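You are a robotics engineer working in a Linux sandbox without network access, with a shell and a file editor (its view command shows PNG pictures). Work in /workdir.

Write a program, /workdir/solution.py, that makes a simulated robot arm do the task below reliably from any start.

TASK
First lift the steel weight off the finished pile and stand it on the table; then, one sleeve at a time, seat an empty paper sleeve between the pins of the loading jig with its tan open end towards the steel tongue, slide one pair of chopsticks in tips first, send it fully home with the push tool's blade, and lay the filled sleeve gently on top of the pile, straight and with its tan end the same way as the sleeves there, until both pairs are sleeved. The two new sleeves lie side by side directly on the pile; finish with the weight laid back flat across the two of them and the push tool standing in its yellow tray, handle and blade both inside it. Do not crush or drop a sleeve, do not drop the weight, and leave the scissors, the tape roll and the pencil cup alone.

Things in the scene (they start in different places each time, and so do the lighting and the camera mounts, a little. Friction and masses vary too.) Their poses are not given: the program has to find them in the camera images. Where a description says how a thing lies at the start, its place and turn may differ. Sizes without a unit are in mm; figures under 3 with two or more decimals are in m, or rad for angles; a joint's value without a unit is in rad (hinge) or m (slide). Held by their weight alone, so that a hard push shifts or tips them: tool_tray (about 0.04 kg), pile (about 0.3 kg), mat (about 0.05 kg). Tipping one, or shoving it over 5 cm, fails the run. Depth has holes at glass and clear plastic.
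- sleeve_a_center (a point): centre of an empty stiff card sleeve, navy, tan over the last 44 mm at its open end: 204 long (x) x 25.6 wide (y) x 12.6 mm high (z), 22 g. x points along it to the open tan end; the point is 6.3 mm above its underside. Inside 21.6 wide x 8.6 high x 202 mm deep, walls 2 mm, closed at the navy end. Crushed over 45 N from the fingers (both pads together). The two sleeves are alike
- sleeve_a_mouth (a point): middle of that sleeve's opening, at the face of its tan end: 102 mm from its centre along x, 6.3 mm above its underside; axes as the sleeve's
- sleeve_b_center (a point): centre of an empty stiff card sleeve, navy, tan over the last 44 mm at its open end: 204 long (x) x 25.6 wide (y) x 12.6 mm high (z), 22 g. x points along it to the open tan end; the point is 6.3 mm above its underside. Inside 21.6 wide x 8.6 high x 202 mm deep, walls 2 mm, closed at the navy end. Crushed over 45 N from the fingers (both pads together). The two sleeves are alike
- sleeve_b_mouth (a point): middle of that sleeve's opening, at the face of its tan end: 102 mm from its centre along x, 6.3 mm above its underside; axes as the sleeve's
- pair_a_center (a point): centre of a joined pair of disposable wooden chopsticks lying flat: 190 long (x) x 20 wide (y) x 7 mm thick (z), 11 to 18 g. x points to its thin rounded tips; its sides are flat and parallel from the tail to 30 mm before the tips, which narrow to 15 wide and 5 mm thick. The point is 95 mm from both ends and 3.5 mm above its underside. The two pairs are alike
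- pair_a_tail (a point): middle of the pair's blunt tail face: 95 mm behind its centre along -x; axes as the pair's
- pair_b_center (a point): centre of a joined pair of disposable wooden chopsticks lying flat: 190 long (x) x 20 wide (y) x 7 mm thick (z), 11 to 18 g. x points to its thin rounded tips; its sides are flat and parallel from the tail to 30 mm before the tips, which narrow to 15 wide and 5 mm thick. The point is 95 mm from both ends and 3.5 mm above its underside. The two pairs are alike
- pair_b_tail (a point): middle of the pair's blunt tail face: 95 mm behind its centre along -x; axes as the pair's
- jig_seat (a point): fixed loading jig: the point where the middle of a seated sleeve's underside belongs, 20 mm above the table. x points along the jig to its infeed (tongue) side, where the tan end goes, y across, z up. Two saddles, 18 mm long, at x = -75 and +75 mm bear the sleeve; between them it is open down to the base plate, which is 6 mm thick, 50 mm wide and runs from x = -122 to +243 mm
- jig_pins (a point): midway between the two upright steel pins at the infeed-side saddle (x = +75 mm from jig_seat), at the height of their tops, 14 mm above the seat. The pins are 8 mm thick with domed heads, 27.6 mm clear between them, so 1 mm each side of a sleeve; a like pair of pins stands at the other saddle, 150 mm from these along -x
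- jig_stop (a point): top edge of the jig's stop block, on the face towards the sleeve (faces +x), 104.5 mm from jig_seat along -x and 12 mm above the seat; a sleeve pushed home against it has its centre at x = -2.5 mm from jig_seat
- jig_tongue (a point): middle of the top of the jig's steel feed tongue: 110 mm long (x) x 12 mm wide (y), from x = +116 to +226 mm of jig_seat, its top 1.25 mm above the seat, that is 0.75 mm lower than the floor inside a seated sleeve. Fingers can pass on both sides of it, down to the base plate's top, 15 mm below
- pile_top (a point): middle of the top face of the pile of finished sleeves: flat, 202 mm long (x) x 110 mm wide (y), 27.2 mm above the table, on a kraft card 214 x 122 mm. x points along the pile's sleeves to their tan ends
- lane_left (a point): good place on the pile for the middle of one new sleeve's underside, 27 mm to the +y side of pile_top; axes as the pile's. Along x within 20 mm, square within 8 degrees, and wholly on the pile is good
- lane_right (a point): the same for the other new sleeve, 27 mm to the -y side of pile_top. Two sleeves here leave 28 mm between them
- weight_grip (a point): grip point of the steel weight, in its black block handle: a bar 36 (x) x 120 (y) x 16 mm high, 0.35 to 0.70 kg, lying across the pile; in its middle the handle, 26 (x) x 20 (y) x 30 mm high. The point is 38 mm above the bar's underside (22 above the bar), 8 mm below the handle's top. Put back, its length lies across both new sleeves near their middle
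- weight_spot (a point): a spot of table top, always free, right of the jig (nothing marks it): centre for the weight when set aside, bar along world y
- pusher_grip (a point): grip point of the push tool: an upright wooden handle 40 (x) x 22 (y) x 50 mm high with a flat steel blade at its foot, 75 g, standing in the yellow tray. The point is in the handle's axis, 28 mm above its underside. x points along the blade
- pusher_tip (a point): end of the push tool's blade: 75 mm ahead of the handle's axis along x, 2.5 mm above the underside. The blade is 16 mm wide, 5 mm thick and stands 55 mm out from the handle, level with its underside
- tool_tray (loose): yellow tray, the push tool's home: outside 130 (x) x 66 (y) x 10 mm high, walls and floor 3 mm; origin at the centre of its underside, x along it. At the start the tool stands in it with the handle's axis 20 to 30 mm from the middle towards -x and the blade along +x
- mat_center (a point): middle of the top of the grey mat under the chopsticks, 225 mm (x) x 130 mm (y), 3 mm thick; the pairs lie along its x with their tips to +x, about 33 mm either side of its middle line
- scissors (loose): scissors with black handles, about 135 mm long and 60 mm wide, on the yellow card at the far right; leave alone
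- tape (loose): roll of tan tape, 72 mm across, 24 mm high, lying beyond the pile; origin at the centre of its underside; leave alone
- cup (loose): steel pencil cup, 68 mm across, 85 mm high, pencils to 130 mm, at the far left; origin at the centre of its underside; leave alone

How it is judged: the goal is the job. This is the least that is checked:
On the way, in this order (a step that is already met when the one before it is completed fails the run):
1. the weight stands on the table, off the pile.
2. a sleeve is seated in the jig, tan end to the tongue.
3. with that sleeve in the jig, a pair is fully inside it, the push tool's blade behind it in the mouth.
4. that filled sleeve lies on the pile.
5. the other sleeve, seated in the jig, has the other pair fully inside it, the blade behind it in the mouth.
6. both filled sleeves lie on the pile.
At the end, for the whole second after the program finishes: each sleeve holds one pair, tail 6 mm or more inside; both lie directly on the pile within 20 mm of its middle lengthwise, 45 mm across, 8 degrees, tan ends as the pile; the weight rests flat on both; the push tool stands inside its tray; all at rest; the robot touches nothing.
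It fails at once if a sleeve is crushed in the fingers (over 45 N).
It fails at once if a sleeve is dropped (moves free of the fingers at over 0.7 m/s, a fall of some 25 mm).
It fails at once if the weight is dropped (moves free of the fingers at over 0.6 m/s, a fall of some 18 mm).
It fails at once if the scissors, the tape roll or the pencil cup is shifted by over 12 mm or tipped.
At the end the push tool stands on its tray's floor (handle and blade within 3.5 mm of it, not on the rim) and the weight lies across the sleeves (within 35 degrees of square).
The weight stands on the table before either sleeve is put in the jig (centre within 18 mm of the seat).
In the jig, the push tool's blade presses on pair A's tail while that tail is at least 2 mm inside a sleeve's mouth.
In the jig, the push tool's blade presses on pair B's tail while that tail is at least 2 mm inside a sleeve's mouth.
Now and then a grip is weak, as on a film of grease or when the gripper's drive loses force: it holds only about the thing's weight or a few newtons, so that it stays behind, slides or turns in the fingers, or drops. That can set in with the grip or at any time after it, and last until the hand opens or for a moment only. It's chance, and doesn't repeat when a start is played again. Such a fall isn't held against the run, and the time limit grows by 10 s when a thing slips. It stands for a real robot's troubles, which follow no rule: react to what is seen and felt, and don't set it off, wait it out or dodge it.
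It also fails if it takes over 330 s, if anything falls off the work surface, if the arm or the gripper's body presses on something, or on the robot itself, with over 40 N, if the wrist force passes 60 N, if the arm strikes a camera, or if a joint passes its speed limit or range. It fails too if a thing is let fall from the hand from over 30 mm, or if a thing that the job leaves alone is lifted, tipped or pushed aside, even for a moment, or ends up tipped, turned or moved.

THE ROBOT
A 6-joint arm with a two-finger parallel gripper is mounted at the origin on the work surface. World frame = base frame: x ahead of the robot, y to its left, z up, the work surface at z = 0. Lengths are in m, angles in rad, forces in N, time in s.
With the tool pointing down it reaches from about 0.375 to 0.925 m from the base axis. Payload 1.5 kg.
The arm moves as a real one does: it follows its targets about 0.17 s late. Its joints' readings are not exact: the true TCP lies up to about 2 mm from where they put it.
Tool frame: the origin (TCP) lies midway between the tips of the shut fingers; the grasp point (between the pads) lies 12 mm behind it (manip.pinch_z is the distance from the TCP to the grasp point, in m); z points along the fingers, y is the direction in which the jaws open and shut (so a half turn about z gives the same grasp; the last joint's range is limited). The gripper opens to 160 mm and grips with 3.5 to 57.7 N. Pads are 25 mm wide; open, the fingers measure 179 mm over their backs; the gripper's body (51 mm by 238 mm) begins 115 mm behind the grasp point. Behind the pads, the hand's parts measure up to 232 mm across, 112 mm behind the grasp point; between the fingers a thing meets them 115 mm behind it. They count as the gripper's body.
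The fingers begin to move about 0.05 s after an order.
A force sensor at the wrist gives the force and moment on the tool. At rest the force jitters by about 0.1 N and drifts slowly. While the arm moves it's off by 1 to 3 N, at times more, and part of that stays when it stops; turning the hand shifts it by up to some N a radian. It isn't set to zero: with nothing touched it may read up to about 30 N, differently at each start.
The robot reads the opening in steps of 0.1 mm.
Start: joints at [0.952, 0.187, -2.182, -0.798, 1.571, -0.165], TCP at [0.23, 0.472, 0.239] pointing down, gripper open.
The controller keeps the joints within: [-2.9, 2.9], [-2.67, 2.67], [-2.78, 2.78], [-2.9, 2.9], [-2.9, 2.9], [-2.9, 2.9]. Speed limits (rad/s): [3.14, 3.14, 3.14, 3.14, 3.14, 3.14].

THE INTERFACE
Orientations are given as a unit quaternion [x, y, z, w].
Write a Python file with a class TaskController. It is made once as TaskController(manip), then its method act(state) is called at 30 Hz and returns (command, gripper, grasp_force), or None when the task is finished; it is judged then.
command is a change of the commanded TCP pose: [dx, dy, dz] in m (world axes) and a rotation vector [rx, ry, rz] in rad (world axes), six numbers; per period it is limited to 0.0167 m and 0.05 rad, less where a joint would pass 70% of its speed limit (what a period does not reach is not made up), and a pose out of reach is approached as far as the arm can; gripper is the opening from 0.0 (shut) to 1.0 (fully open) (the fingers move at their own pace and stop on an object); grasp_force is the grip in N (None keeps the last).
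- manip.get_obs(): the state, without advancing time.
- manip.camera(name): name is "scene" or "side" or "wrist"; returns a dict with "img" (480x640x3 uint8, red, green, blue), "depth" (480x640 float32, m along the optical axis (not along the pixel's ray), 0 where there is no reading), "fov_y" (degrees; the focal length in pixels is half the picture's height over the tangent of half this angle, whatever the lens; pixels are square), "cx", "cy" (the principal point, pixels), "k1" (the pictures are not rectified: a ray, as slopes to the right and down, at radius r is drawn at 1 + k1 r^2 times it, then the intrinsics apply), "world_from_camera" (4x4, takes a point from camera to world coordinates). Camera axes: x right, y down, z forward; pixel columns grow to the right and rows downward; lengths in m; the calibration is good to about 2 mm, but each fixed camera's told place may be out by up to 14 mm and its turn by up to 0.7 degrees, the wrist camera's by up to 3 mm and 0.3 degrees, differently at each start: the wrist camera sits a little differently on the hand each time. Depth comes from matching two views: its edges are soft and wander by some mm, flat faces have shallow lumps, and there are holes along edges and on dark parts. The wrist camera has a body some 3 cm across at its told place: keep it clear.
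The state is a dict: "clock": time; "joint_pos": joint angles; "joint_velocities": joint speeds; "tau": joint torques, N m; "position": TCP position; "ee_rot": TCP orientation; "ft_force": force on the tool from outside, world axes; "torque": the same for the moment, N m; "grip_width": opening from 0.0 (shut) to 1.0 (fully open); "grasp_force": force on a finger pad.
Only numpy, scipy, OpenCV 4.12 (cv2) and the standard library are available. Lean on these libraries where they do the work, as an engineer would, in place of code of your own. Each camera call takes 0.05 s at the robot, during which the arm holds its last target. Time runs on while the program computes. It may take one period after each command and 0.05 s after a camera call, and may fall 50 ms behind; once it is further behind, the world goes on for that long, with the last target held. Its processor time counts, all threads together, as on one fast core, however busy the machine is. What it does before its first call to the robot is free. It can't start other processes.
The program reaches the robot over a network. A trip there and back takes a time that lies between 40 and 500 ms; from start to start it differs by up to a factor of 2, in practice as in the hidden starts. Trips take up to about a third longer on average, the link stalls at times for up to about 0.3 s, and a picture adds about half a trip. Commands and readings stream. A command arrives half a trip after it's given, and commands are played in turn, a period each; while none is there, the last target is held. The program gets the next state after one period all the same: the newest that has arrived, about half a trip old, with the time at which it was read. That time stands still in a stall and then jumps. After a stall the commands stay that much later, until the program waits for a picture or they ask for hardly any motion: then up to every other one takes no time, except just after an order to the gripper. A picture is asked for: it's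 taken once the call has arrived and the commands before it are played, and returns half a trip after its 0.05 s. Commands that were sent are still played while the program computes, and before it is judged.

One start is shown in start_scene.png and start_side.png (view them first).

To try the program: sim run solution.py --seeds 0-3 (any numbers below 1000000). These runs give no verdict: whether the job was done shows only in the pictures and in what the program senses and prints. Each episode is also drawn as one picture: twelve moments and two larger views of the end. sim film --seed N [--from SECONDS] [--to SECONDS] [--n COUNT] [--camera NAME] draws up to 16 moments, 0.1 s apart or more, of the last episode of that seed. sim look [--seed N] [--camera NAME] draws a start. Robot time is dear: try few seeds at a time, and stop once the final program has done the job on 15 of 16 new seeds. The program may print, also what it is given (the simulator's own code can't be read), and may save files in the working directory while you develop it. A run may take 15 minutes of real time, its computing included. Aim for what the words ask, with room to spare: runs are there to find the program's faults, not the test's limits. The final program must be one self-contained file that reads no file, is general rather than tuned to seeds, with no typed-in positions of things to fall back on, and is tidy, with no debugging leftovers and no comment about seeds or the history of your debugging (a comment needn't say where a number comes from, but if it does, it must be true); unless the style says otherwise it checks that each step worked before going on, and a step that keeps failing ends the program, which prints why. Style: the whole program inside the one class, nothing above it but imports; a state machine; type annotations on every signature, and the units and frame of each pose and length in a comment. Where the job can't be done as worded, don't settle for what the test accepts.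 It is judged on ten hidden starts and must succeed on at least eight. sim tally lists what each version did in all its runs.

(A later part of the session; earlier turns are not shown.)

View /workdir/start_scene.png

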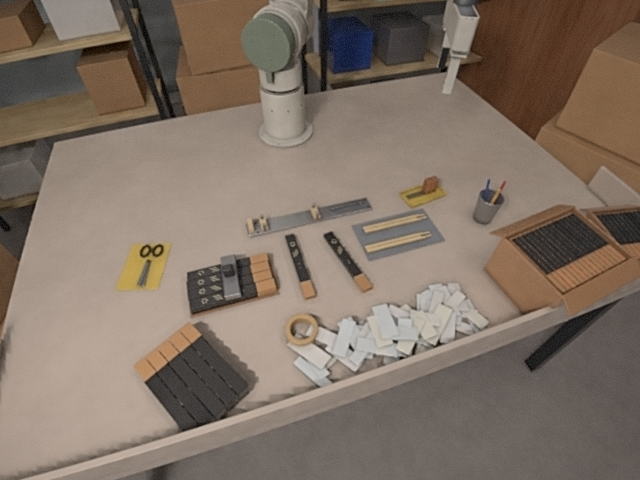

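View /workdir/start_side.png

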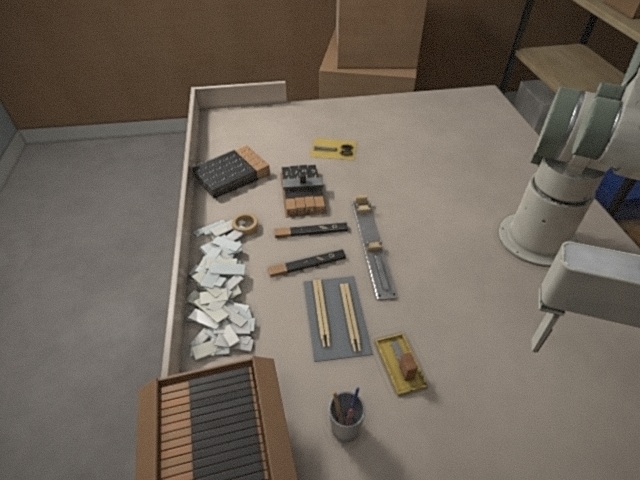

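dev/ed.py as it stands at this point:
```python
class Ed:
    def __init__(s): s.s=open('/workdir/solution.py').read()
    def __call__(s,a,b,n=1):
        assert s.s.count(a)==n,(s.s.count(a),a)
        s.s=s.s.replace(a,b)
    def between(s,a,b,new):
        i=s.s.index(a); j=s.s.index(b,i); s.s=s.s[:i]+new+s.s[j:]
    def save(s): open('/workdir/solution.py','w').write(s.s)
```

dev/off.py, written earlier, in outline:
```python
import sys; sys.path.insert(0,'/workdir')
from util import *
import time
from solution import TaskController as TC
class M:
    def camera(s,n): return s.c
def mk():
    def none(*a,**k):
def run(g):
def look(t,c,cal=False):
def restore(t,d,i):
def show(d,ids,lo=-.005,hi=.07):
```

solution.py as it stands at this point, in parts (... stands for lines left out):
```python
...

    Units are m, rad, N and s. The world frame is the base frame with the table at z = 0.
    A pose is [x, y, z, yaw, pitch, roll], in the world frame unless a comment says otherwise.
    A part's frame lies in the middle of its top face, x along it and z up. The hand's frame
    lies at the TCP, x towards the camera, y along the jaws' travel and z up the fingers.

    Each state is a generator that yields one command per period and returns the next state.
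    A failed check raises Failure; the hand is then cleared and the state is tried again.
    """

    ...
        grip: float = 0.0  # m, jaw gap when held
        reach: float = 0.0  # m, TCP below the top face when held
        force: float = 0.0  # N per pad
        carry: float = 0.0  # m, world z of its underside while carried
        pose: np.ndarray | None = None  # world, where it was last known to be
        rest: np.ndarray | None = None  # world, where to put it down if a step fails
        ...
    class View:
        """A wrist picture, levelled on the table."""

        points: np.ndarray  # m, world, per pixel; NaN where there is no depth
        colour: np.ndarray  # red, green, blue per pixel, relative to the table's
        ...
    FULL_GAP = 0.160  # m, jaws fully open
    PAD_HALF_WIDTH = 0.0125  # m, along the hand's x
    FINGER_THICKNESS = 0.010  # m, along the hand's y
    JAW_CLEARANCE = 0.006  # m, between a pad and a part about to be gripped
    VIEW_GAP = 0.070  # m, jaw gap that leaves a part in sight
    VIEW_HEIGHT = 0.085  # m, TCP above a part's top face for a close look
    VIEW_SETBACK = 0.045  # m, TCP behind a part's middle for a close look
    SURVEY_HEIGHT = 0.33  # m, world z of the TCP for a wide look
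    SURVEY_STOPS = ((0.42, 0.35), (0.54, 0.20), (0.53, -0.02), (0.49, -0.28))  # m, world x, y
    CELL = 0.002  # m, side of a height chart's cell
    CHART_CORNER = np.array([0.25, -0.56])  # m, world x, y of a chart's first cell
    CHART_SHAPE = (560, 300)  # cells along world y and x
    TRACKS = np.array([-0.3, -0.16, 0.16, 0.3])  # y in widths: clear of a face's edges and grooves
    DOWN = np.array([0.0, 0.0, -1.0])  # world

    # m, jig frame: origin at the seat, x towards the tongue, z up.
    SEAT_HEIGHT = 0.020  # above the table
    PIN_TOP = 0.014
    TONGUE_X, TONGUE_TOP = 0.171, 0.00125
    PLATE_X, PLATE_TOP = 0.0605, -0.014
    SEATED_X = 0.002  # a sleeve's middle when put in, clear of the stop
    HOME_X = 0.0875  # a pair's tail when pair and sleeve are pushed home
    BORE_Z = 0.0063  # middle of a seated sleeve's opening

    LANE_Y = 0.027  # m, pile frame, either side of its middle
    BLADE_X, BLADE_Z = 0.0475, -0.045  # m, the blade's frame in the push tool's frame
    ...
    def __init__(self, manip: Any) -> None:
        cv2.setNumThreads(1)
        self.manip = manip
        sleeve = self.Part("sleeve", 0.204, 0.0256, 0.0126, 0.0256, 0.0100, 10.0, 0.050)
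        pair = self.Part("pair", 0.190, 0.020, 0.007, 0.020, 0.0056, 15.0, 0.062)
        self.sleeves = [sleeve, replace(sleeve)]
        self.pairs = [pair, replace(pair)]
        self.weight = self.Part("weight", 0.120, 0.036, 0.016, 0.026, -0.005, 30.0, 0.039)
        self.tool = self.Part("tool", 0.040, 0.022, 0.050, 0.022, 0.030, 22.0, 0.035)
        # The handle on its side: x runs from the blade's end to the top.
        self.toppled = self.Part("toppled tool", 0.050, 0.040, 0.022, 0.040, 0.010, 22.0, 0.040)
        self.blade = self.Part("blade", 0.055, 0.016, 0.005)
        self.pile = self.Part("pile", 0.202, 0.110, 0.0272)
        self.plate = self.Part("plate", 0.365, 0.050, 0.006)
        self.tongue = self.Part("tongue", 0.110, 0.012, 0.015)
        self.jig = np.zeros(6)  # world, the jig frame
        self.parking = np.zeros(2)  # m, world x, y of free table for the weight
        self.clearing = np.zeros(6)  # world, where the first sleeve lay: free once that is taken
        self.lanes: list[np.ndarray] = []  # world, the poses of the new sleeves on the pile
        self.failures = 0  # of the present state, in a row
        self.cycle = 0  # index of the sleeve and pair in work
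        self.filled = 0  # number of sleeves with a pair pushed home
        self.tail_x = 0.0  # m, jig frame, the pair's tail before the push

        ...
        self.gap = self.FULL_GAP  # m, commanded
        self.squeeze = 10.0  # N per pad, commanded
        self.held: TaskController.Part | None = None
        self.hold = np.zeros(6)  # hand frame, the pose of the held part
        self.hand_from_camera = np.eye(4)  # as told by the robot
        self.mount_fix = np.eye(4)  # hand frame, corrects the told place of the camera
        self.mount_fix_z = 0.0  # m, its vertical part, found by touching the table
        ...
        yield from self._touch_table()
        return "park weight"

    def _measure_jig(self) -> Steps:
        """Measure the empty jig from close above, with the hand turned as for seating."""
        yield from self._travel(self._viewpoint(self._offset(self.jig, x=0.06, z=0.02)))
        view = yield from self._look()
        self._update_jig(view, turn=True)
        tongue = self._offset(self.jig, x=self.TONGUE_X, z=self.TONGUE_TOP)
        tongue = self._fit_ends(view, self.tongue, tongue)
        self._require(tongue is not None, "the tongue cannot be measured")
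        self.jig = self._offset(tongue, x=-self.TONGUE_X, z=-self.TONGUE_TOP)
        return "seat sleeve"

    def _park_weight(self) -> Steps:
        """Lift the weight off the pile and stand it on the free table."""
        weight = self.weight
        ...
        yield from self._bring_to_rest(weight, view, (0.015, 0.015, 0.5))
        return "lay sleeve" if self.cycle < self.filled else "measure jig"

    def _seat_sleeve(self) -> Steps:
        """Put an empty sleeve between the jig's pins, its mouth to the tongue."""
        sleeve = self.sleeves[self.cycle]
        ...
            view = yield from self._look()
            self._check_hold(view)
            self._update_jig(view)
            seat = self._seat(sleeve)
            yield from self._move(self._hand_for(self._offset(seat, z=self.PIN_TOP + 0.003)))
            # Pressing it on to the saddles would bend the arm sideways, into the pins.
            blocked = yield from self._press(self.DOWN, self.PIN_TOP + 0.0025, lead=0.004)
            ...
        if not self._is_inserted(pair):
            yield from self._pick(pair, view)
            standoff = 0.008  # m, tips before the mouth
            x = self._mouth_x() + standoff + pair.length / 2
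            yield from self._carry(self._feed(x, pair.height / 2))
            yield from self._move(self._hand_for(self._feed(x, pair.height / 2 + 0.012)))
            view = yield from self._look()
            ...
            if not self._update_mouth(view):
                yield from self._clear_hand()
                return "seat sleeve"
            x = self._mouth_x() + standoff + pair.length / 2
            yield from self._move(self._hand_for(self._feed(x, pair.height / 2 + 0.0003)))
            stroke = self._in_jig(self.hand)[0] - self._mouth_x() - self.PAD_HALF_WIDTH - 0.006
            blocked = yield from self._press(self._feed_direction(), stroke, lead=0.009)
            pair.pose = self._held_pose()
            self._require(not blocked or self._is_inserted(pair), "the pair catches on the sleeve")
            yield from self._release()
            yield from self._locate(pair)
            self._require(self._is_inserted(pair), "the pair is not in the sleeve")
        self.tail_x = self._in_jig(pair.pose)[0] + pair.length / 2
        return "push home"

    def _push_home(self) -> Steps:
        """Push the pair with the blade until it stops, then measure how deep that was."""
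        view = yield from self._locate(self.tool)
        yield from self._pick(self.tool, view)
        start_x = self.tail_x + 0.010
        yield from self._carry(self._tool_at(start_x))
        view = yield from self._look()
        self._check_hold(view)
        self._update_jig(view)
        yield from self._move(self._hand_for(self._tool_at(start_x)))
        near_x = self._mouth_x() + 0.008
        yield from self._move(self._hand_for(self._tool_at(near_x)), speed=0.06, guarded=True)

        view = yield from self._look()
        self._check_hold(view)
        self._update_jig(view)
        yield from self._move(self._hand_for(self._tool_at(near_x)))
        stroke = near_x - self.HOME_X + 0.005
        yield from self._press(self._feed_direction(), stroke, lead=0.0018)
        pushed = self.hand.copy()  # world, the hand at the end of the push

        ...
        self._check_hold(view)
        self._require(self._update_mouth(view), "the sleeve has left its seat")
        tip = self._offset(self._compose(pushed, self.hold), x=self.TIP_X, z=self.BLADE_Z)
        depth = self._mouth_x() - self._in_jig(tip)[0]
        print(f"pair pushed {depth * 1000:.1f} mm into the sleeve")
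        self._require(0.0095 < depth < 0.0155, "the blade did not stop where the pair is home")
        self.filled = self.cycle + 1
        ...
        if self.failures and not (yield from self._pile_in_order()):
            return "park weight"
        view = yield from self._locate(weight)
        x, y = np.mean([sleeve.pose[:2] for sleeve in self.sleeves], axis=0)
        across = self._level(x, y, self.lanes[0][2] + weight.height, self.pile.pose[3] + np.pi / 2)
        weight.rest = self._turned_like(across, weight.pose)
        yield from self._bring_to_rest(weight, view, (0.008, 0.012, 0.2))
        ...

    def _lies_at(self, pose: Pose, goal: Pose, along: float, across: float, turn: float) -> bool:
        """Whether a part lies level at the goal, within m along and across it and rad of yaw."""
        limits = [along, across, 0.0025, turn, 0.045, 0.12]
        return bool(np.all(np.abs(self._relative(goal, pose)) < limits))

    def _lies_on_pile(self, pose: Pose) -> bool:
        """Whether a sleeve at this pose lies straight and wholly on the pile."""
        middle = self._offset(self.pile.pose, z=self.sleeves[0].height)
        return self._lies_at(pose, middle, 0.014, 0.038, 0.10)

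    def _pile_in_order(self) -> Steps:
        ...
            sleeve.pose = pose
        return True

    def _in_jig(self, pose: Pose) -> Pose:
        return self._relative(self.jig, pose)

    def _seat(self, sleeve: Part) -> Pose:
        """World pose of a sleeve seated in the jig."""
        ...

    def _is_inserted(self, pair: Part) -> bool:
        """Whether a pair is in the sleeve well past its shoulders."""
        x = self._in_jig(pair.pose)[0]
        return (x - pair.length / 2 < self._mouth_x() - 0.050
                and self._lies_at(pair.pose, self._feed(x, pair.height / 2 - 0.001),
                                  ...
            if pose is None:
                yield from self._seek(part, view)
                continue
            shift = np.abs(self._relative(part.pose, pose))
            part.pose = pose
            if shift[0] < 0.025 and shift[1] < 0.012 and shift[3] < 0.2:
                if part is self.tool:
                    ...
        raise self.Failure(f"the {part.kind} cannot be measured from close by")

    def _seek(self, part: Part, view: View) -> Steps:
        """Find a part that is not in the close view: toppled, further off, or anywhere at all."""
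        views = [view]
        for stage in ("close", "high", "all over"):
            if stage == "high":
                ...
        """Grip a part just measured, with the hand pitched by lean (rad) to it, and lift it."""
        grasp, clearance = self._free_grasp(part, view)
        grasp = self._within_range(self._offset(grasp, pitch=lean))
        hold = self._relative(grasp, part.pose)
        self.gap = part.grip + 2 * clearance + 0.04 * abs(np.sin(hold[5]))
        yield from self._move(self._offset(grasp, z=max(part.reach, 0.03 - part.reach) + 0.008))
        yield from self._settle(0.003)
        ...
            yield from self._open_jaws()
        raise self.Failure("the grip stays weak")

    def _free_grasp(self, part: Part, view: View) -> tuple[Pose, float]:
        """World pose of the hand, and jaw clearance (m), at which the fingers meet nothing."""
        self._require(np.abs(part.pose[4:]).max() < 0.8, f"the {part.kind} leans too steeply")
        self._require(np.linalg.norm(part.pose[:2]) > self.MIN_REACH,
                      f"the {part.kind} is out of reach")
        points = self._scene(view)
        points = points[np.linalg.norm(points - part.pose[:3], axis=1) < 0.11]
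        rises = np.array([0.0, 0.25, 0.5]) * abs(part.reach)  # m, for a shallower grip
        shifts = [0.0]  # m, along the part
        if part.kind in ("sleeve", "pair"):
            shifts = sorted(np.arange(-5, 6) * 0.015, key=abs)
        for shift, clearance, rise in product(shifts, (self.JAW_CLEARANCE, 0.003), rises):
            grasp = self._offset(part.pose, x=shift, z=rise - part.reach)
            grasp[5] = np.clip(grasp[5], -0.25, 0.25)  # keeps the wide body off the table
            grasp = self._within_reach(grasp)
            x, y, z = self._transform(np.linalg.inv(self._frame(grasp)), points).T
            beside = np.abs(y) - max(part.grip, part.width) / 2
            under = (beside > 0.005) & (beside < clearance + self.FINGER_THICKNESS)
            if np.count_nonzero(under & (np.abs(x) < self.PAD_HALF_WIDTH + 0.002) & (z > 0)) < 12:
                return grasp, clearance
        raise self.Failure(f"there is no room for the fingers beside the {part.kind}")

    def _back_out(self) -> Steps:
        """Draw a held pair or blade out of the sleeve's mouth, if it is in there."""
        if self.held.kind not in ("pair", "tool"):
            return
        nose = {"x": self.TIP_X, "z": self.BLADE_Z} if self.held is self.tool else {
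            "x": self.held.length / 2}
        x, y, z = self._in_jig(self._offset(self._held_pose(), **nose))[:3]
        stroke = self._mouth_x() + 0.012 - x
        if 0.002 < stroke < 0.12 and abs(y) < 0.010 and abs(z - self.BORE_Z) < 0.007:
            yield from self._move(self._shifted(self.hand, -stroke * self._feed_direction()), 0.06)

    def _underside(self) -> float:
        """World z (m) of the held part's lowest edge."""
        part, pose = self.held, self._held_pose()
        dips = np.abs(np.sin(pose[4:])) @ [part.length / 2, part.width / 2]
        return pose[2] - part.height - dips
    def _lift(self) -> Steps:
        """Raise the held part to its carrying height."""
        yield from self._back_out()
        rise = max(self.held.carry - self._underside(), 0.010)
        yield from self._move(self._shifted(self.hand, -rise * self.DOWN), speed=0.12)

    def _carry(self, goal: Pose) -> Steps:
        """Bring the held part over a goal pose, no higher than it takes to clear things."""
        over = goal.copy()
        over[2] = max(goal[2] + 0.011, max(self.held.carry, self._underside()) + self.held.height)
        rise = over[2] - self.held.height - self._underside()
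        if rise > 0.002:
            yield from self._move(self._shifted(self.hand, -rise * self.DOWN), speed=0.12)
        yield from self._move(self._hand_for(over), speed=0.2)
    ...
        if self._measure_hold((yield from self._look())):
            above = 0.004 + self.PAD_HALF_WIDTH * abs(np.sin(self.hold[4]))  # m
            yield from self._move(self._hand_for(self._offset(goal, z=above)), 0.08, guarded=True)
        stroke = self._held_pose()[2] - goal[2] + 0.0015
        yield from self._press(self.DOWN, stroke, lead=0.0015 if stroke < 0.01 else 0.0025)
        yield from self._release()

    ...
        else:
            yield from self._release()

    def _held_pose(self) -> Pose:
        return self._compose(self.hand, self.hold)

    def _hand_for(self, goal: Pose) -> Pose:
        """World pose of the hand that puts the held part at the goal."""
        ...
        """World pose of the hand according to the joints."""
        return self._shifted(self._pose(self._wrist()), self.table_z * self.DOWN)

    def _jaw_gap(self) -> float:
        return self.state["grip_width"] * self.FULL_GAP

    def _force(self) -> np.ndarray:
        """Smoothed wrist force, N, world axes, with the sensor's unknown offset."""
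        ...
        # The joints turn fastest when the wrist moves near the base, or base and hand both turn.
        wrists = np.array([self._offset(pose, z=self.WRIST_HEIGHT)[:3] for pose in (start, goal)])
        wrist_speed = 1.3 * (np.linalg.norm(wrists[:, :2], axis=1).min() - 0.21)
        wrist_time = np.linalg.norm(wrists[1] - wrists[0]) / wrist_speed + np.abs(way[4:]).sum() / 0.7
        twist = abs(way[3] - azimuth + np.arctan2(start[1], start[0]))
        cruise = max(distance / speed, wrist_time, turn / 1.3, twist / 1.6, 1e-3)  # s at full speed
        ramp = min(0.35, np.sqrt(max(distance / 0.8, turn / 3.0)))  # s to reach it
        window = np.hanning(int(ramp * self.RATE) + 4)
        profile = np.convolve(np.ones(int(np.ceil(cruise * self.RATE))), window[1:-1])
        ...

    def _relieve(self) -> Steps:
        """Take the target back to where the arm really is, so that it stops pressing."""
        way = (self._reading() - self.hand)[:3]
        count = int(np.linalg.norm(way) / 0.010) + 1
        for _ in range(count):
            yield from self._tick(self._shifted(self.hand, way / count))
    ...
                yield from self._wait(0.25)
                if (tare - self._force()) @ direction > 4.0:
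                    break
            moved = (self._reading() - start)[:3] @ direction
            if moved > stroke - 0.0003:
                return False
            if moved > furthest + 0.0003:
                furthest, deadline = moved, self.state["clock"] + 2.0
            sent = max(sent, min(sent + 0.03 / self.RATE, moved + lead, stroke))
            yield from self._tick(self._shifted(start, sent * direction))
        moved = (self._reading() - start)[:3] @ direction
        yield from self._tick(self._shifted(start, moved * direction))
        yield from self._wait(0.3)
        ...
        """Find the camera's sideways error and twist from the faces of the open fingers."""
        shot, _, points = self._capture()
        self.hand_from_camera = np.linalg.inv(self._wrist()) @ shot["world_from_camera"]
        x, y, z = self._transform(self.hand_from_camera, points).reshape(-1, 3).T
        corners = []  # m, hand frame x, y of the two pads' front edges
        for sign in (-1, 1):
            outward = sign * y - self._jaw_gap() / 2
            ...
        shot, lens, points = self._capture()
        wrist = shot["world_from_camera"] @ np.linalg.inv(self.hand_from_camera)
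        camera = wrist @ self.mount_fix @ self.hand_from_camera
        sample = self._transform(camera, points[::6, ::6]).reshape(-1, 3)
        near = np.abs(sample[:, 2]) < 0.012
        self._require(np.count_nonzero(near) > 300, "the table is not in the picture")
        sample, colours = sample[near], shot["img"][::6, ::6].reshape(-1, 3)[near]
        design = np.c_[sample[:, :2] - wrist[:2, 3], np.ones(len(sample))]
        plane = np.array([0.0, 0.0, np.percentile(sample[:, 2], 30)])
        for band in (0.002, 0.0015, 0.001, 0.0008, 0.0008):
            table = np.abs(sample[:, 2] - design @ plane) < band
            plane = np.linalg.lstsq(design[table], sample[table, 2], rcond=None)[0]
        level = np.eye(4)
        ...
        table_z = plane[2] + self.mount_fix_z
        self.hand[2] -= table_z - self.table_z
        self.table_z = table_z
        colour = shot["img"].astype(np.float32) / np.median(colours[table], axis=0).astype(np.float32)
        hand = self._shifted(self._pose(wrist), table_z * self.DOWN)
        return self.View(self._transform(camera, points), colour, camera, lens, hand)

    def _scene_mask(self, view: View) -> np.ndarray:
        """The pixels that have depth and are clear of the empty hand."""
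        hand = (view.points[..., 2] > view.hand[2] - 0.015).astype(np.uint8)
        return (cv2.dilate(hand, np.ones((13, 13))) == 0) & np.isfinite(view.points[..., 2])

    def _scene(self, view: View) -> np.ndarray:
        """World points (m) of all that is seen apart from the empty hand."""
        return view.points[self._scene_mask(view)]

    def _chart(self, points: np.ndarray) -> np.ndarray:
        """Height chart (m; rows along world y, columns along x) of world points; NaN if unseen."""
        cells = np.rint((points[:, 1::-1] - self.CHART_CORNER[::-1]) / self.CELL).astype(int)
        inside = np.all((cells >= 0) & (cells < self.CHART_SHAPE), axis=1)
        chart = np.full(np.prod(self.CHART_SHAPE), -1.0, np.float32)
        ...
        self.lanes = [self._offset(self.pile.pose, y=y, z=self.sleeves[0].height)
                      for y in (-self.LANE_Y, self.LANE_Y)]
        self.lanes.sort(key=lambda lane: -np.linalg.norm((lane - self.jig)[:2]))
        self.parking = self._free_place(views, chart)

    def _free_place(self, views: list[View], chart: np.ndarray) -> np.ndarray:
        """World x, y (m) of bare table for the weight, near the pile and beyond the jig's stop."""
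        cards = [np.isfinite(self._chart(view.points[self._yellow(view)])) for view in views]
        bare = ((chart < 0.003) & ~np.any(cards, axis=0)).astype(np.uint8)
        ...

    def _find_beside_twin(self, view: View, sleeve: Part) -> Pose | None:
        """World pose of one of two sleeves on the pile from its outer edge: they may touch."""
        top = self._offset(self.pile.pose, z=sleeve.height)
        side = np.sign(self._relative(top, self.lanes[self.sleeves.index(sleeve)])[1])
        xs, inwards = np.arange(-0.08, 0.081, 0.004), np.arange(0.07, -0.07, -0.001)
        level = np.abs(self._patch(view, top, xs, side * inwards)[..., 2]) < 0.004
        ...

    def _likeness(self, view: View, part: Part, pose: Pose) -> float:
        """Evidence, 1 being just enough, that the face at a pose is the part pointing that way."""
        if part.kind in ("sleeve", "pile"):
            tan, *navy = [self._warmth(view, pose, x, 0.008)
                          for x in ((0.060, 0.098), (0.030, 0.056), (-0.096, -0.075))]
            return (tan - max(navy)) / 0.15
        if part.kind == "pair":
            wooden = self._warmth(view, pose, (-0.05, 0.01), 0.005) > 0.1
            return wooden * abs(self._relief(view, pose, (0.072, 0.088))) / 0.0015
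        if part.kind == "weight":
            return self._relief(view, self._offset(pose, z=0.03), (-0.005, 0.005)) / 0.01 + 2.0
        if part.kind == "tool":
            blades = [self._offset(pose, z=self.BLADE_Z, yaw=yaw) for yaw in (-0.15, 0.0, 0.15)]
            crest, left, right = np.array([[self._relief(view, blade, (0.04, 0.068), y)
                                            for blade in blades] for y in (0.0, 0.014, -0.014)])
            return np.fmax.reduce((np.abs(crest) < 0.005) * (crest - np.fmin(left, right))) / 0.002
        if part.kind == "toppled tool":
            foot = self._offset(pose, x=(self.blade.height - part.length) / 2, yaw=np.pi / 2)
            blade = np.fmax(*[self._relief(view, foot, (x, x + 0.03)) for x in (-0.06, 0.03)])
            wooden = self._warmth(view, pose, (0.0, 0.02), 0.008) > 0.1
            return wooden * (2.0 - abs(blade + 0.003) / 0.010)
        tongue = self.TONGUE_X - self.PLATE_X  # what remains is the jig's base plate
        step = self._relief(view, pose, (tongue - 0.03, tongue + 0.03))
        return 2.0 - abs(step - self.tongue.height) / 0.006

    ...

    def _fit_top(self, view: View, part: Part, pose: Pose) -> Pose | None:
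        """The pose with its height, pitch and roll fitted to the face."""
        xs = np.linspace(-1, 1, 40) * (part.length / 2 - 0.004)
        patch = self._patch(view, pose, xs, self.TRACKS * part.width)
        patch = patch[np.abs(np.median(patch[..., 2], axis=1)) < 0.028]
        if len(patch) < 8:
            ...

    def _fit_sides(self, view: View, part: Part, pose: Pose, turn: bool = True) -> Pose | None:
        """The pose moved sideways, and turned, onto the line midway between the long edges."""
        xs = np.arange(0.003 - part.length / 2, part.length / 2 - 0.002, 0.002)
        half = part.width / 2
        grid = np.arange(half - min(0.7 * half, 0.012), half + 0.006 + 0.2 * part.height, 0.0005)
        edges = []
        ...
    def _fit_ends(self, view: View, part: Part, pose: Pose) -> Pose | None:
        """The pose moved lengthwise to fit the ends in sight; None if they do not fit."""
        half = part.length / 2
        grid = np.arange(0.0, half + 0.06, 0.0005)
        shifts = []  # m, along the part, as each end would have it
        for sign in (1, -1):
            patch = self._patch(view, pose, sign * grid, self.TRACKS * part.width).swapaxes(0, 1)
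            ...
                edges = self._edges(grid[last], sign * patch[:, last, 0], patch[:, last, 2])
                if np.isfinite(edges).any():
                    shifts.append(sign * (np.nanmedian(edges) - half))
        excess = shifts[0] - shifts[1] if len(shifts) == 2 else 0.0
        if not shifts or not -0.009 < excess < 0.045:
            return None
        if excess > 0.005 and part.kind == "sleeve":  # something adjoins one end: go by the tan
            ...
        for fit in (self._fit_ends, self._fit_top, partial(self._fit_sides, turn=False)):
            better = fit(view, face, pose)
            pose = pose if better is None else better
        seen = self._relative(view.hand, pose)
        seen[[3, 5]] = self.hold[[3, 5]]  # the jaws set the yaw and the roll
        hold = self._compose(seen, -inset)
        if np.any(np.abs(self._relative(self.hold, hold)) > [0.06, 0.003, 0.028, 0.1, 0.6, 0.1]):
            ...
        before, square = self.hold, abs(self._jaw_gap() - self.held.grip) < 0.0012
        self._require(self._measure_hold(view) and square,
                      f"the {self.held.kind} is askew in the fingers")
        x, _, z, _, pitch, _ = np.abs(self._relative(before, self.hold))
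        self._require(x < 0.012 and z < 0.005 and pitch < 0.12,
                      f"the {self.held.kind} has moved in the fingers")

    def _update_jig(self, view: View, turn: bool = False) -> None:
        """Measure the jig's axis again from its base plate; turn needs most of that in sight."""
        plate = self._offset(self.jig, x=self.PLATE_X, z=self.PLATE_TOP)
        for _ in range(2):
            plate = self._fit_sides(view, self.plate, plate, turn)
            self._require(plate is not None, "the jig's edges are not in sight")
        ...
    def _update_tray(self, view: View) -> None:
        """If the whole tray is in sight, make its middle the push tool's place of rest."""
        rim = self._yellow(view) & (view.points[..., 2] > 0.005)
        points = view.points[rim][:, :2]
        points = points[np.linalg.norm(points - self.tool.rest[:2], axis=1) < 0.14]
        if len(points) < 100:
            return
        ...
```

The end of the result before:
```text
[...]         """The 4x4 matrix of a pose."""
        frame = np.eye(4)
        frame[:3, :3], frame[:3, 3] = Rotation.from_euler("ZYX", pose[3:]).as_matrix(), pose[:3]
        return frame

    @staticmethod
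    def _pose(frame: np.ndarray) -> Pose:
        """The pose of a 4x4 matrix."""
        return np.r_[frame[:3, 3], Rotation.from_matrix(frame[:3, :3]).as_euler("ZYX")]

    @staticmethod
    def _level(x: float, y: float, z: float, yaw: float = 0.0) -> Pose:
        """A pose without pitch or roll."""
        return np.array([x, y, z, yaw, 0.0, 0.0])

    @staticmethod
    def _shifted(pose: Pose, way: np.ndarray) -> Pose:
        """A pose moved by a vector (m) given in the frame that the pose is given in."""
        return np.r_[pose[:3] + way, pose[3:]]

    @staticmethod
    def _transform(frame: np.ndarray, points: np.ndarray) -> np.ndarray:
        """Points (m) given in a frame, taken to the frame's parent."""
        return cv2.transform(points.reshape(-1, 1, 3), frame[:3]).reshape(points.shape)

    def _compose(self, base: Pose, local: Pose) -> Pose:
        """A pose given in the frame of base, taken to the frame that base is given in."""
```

```bash
cd /workdir/dev; python3 - <<'E'
from ed import Ed
e=Ed()
e('''    A part's frame lies in the middle of its top face, x along it and z up. The hand's frame
    lies at the TCP, x towards the camera, y along the jaws' travel and z up the fingers.
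''','''    A part's frame lies in the middle of its top face, x along it and z up. The hand's frame
    lies at the TCP, x towards the camera, y along the jaws' travel and z up the fingers.
    The lengths given to _offset, _patch, _relief and _warmth are m in the frame of the pose
    given with them; those given to _level and _shifted are m in the world frame.
''')
e('''    JAW_CLEARANCE =''','''    BODY = (0.028, 0.121, 0.122)  # m, hand frame: half its x size, half its y size, lowest z
    JAW_CLEARANCE =''')
e('''    # m, jig frame: origin at the seat, x towards the tongue, z up.
    SEAT_HEIGHT = 0.020  # above the table
    PIN_TOP = 0.014
    TONGUE_X, TONGUE_TOP = 0.171, 0.00125
    PLATE_X, PLATE_TOP = 0.0605, -0.014
    SEATED_X = 0.002  # a sleeve's middle when put in, clear of the stop
    HOME_X = 0.0875  # a pair's tail when pair and sleeve are pushed home
    BORE_Z = 0.0063  # middle of a seated sleeve's opening
''','''    # The jig frame has its origin at the seat, x towards the tongue and z up.
    SEAT_HEIGHT = 0.020  # m, world z
    PIN_TOP = 0.014  # m, jig frame z
    TONGUE_X, TONGUE_TOP = 0.171, 0.00125  # m, jig frame, middle of the tongue's top
    PLATE_X, PLATE_TOP = 0.0605, -0.014  # m, jig frame, middle of the base plate's top
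    SEATED_X = 0.002  # m, jig frame, a sleeve's middle when put in, clear of the stop
    HOME_X = 0.0875  # m, jig frame, a pair's tail when pair and sleeve are pushed home
    BORE_Z = 0.0063  # m, jig frame, middle of a seated sleeve's opening
''')
e.between('''        sleeve = self.Part("sleeve"''','''        self.blade =''','''        sleeve = self.Part("sleeve", 0.204, 0.0256, 0.0126,
                           grip=0.0256, reach=0.010, force=10.0, carry=0.050)
        pair = self.Part("pair", 0.190, 0.020, 0.007,
                         grip=0.020, reach=0.0056, force=15.0, carry=0.062)
        self.sleeves = [sleeve, replace(sleeve)]
        self.pairs = [pair, replace(pair)]
        # The weight's face is its bar, and it is gripped by the handle above that.
        self.weight = self.Part("weight", 0.120, 0.036, 0.016,
                                grip=0.026, reach=-0.005, force=30.0, carry=0.039)
        # The push tool's face is the top of its handle; x points along the blade.
        self.tool = self.Part("tool", 0.040, 0.022, 0.050,
                              grip=0.022, reach=0.030, force=22.0, carry=0.035)
        # The handle on its side: x runs from the blade's end of it to its top.
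        self.toppled = self.Part("toppled tool", 0.050, 0.040, 0.022,
                                 grip=0.040, reach=0.010, force=22.0, carry=0.040)
''')
e('''        self.lanes: list''','''        self.tall = np.zeros((0, 3))  # m, world points on things that the hand's body could hit
        self.lanes: list''')
e('''        self.parking = self._free_place(views, chart)
''','''        self.parking = self._free_place(views, chart)
        points = np.concatenate([self._scene(view) for view in views])
        self.tall = points[points[:, 2] > 0.08]  # m, world z, above all that is handled
''')
e.between('''    def _free_grasp(''','''    def _back_out(''','''    def _free_grasp(self, part: Part, view: View) -> tuple[Pose, float]:
        """World pose of the hand, and jaw clearance (m), at which the hand meets nothing."""
        self._require(np.abs(part.pose[4:]).max() < 0.8, f"the {part.kind} leans too steeply")
        self._require(np.linalg.norm(part.pose[:2]) > self.MIN_REACH,
                      f"the {part.kind} is out of reach")
        points = self._scene(view)
        points = points[np.linalg.norm(points - part.pose[:3], axis=1) < 0.11]  # m, world
        rises = np.array([0.0, 0.25, 0.5]) * abs(part.reach)  # m, part's z, for a shallower grip
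        shifts = [0.0]  # m, part's x
        if part.kind in ("sleeve", "pair"):
            shifts = sorted(np.arange(-5, 6) * 0.015, key=abs)
        clearances = (self.JAW_CLEARANCE, self.JAW_CLEARANCE / 2)
        for tilt, shift, clearance, rise in product((1, 0), shifts, clearances, rises):
            grasp = self._offset(part.pose, x=shift, z=rise - part.reach)
            grasp[4:] *= tilt
            grasp[5] = np.clip(grasp[5], -0.25, 0.25)  # rad, keeps the wide body off the table
            grasp = self._within_reach(grasp)
            if self._fingers_fit(part, grasp, clearance, points) and self._body_fits(grasp):
                return grasp, clearance
        raise self.Failure(f"there is no room for the hand at the {part.kind}")

    def _fingers_fit(self, part: Part, grasp: Pose, clearance: float, points: np.ndarray) -> bool:
        """Whether fingers with this clearance (m) at a grasp miss the world points (m)."""
        x, y, z = self._transform(np.linalg.inv(self._frame(grasp)), points).T  # m, hand frame
        beside = np.abs(y) - max(part.grip, part.width) / 2
        under = (beside > 0.005) & (beside < clearance + self.FINGER_THICKNESS)
        return np.count_nonzero(under & (np.abs(x) < self.PAD_HALF_WIDTH + 0.002) & (z > 0)) < 12

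    def _body_fits(self, hand: Pose) -> bool:
        """Whether the hand's body at a world pose is clear of the cup and other tall things."""
        frame = self._frame(hand)
        x, y, z = ((self.tall - frame[:3, 3]) @ frame[:3, :3]).T  # m, hand frame
        inside = (np.abs(x) < self.BODY[0]) & (np.abs(y) < self.BODY[1]) & (z > self.BODY[2])
        return np.count_nonzero(inside) < 5

''')
e("self._warmth(view, pose, (-0.05, 0.01), 0.005) > 0.1","self._warmth(view, pose, (-0.05, 0.01), 0.005) > 0.05")
# comments on units and frames
for a,b in [
("        tongue = self._offset(self.jig, x=self.TONGUE_X, z=self.TONGUE_TOP)\n","  # world"),
("            seat = self._seat(sleeve)\n","  # world"),
("        start_x = self.tail_x + 0.010\n","  # m, jig frame, the blade's end"),
("        near_x = self._mouth_x() + 0.008\n","  # m, jig frame, the blade's end"),
("        stroke = near_x - self.HOME_X + 0.005\n","  # m, along the jig"),
("        depth = self._mouth_x() - self._in_jig(tip)[0]\n","  # m, along the jig"),
("        x, y = np.mean([sleeve.pose[:2] for sleeve in self.sleeves], axis=0)\n","  # m, world"),
("        limits = [along, across, 0.0025, turn, 0.045, 0.12]\n","  # m and rad, goal's frame"),
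("        middle = self._offset(self.pile.pose, z=self.sleeves[0].height)\n","  # world"),
("        x = self._in_jig(pair.pose)[0]\n","  # m, jig frame"),
("            shift = np.abs(self._relative(part.pose, pose))\n","  # m and rad, part's frame"),
("        hold = self._relative(grasp, part.pose)\n","  # hand frame"),
("        stroke = self._mouth_x() + 0.012 - x\n","  # m, along the jig"),
("        rise = max(self.held.carry - self._underside(), 0.010)\n","  # m, world z"),
("        over = goal.copy()\n","  # world"),
("        rise = over[2] - self.held.height - self._underside()\n","  # m, world z"),
("        stroke = self._held_pose()[2] - goal[2] + 0.0015\n","  # m, world z"),
("        way = (self._reading() - self.hand)[:3]\n","  # m, world"),
("            moved = (self._reading() - start)[:3] @ direction\n","  # m"),
("        x, y, z = self._transform(self.hand_from_camera, points).reshape(-1, 3).T\n","  # m, hand frame"),
("        sample = self._transform(camera, points[::6, ::6]).reshape(-1, 3)\n","  # m, world"),
("        for band in (0.002, 0.0015, 0.001, 0.0008, 0.0008):\n","  # m, about the plane"),
("        top = self._offset(self.pile.pose, z=sleeve.height)\n","  # world"),
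("        xs = np.linspace(-1, 1, 40) * (part.length / 2 - 0.004)\n","  # m, part's frame"),
("        xs = np.arange(0.003 - part.length / 2, part.length / 2 - 0.002, 0.002)\n","  # m, part's frame"),
("        grid = np.arange(0.0, half + 0.06, 0.0005)\n","  # m, part's frame"),
("        excess = shifts[0] - shifts[1] if len(shifts) == 2 else 0.0\n","  # m, over its length"),
("        seen = self._relative(view.hand, pose)\n","  # hand frame"),
("        x, _, z, _, pitch, _ = np.abs(self._relative(before, self.hold))\n","  # m, rad, part's frame"),
("        plate = self._offset(self.jig, x=self.PLATE_X, z=self.PLATE_TOP)\n","  # world"),
("        points = view.points[rim][:, :2]\n","  # m, world x, y"),
]:
    e(a,a[:-1]+b+"\n")
e('''            x = self._mouth_x() + standoff + pair.length / 2
            yield from self._carry''','''            x = self._mouth_x() + standoff + pair.length / 2  # m, jig frame, the pair's middle
            yield from self._carry''')
e('''            stroke = self._in_jig(self.hand)[0] - self._mouth_x() - self.PAD_HALF_WIDTH - 0.006
''','''            room = self._in_jig(self.hand)[0] - self._mouth_x() - self.PAD_HALF_WIDTH  # m
''')
e("self._press(self._feed_direction(), stroke, lead=0.009)","self._press(self._feed_direction(), room - 0.006, lead=0.009)")
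e('''        nose = {"x": self.TIP_X, "z": self.BLADE_Z} if self.held is self.tool else {
            "x": self.held.length / 2}
        x, y, z = self._in_jig(self._offset(self._held_pose(), **nose))[:3]
''','''        nose = (self.held.length / 2, 0.0, 0.0)  # m, part's frame
        if self.held is self.tool:
            nose = (self.TIP_X, 0.0, self.BLADE_Z)
        x, y, z = self._in_jig(self._offset(self._held_pose(), *nose))[:3]  # m, jig frame
''')
e('''        wrist_time = np.linalg.norm(wrists[1] - wrists[0]) / wrist_speed + np.abs(way[4:]).sum() / 0.7
        twist = abs(way[3] - azimuth + np.arctan2(start[1], start[0]))
        cruise = max(distance / speed, wrist_time, turn / 1.3, twist / 1.6, 1e-3)  # s at full speed
''','''        folding = np.linalg.norm(wrists[1] - wrists[0]) / wrist_speed + np.abs(way[4:]).sum() / 0.7
        twist = abs(way[3] - azimuth + np.arctan2(start[1], start[0]))  # rad, of the last joint
        cruise = max(distance / speed, folding, turn / 1.3, twist / 1.6, 1e-3)  # s at full speed
''')
e('''        colour = shot["img"].astype(np.float32) / np.median(colours[table], axis=0).astype(np.float32)
''','''        colour = shot["img"] / np.median(colours[table], axis=0).astype(np.float32)
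''')
e.between('''    def _scene_mask(''','''    def _chart(''','''    def _scene(self, view: View) -> np.ndarray:
        """World points (m) of all that is seen apart from the empty hand."""
        hand = (view.points[..., 2] > view.hand[2] - 0.015).astype(np.uint8)
        clear = cv2.dilate(hand, np.ones((13, 13))) == 0
        return view.points[clear & np.isfinite(view.points[..., 2])]

''')
e('''        if part.kind in ("sleeve", "pile"):
''','''        if part.kind in ("sleeve", "pile"):  # tan in front, navy behind that
''')
e('''        if part.kind == "pair":
''','''        if part.kind == "pair":  # a gap between the tips, or the sleeve that hides them
''')
e('''        if part.kind == "weight":
''','''        if part.kind == "weight":  # a handle in the middle
''')
e('''        if part.kind == "tool":
''','''        if part.kind == "tool":  # a blade ahead of its foot
''')
e('''        if part.kind == "toppled tool":
''','''        if part.kind == "toppled tool":  # a blade on edge, to either side of its foot
''')
e('''        tongue = self.TONGUE_X - self.PLATE_X  # what remains is the jig's base plate
''','''        tongue = self.TONGUE_X - self.PLATE_X  # m, plate's frame: the base plate has the tongue
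''')
e('''    def _in_jig(self, pose: Pose) -> Pose:
''','''    def _in_jig(self, pose: Pose) -> Pose:
        """A world pose expressed in the jig frame."""
''')
e('''    def _held_pose(self) -> Pose:
''','''    def _held_pose(self) -> Pose:
        """World pose of the held part when the hand is at its target."""
''')
e('''    def _jaw_gap(self) -> float:
''','''    def _jaw_gap(self) -> float:
        """The measured gap between the pads, m."""
''')
e('''        """Find a part that is not in the close view: toppled, further off, or anywhere at all."""
''','''        """Update the pose of a part missing from a close view: it has toppled or is further off."""
''')
# order the states as they run
i=e.s.index("    def _measure_jig("); j=e.s.index("    def _park_weight("); k=e.s.index("    def _seat_sleeve(")
e.s=e.s[:i]+e.s[j:k]+e.s[i:j]+e.s[k:]
e.save()
E
awk 'length>100{print FILENAME": "FNR": "length}' ../solution.py; cat > a7.py <<'E'
from off import *
import glob,sys
for d in sorted(sum([glob.glob('data/%s_*'%a) for a in sys.argv[1:]],[])):
  d=d[5:]; t=mk(); C=[load(d+'/%03d.pkl'%i) for i in range(4 if d[0] in 'abcde' else 5)]; look(t,C[0],True)
  try: t._take_stock([look(t,c) for c in C[1:]])
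  except Exception as e: print(d,repr(e)); continue
  out=[]
  for p in [t.tool,*t.pairs,*t.sleeves,t.weight]:
    g=t._offset(p.pose,z=-p.reach); F=t._frame(g); Q=(t.tall-F[:3,3])@F[:3,:3]
    dist=np.linalg.norm(np.maximum(np.c_[np.abs(Q[:,:2])-t.BODY[:2],t.BODY[2]-Q[:,2]],0),axis=1).min()
    out.append((t._body_fits(g),round(dist*1000)))
  print(d,len(t.tall),t.tall[:,2].max().round(3),[(int(a),b) for a,b in out])
E
python3 a7.py c d e f g; python3 -c "
from off import *
t=mk();c,v=restore(t,'j_39102',9);print(v.colour.dtype)"; python3 -m pyflakes ../solution.py 2>&1 | head
```

```text
c_78324 2440 0.132 [(1, 193), (1, 55), (1, 4), (1, 267), (1, 157), (1, 533)]
c_85706 2032 0.132 [(1, 102), (1, 48), (1, 8), (1, 251), (1, 160), (1, 489)]
c_91351 2198 0.131 [(1, 76), (1, 99), (1, 99), (1, 243), (1, 173), (1, 510)]
d_30221 Failure('a tool was not found')
d_32356 2215 0.133 [(1, 55), (1, 86), (1, 44), (1, 346), (1, 158), (1, 502)]
d_63352 2313 0.132 [(1, 105), (1, 97), (1, 57), (1, 321), (1, 250), (1, 506)]
d_68233 2343 0.132 [(1, 34), (1, 136), (1, 120), (1, 279), (1, 217), (1, 437)]
e_19551 2254 0.131 [(1, 102), (1, 88), (1, 42), (1, 251), (1, 206), (1, 498)]
e_34328 2177 0.131 [(1, 90), (1, 55), (1, 5), (1, 264), (1, 200), (1, 484)]
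f_19551 10420 0.135 [(1, 118), (1, 90), (1, 41), (1, 251), (1, 207), (1, 498)]
f_34328 10039 0.135 [(1, 86), (1, 55), (1, 5), (1, 265), (1, 201), (1, 485)]
g_19551 10420 0.135 [(1, 118), (1, 90), (1, 41), (1, 251), (1, 207), (1, 498)]
g_39102 10506 0.135 [(1, 71), (1, 123), (1, 74), (1, 290), (1, 223), (1, 445)]
float32
```

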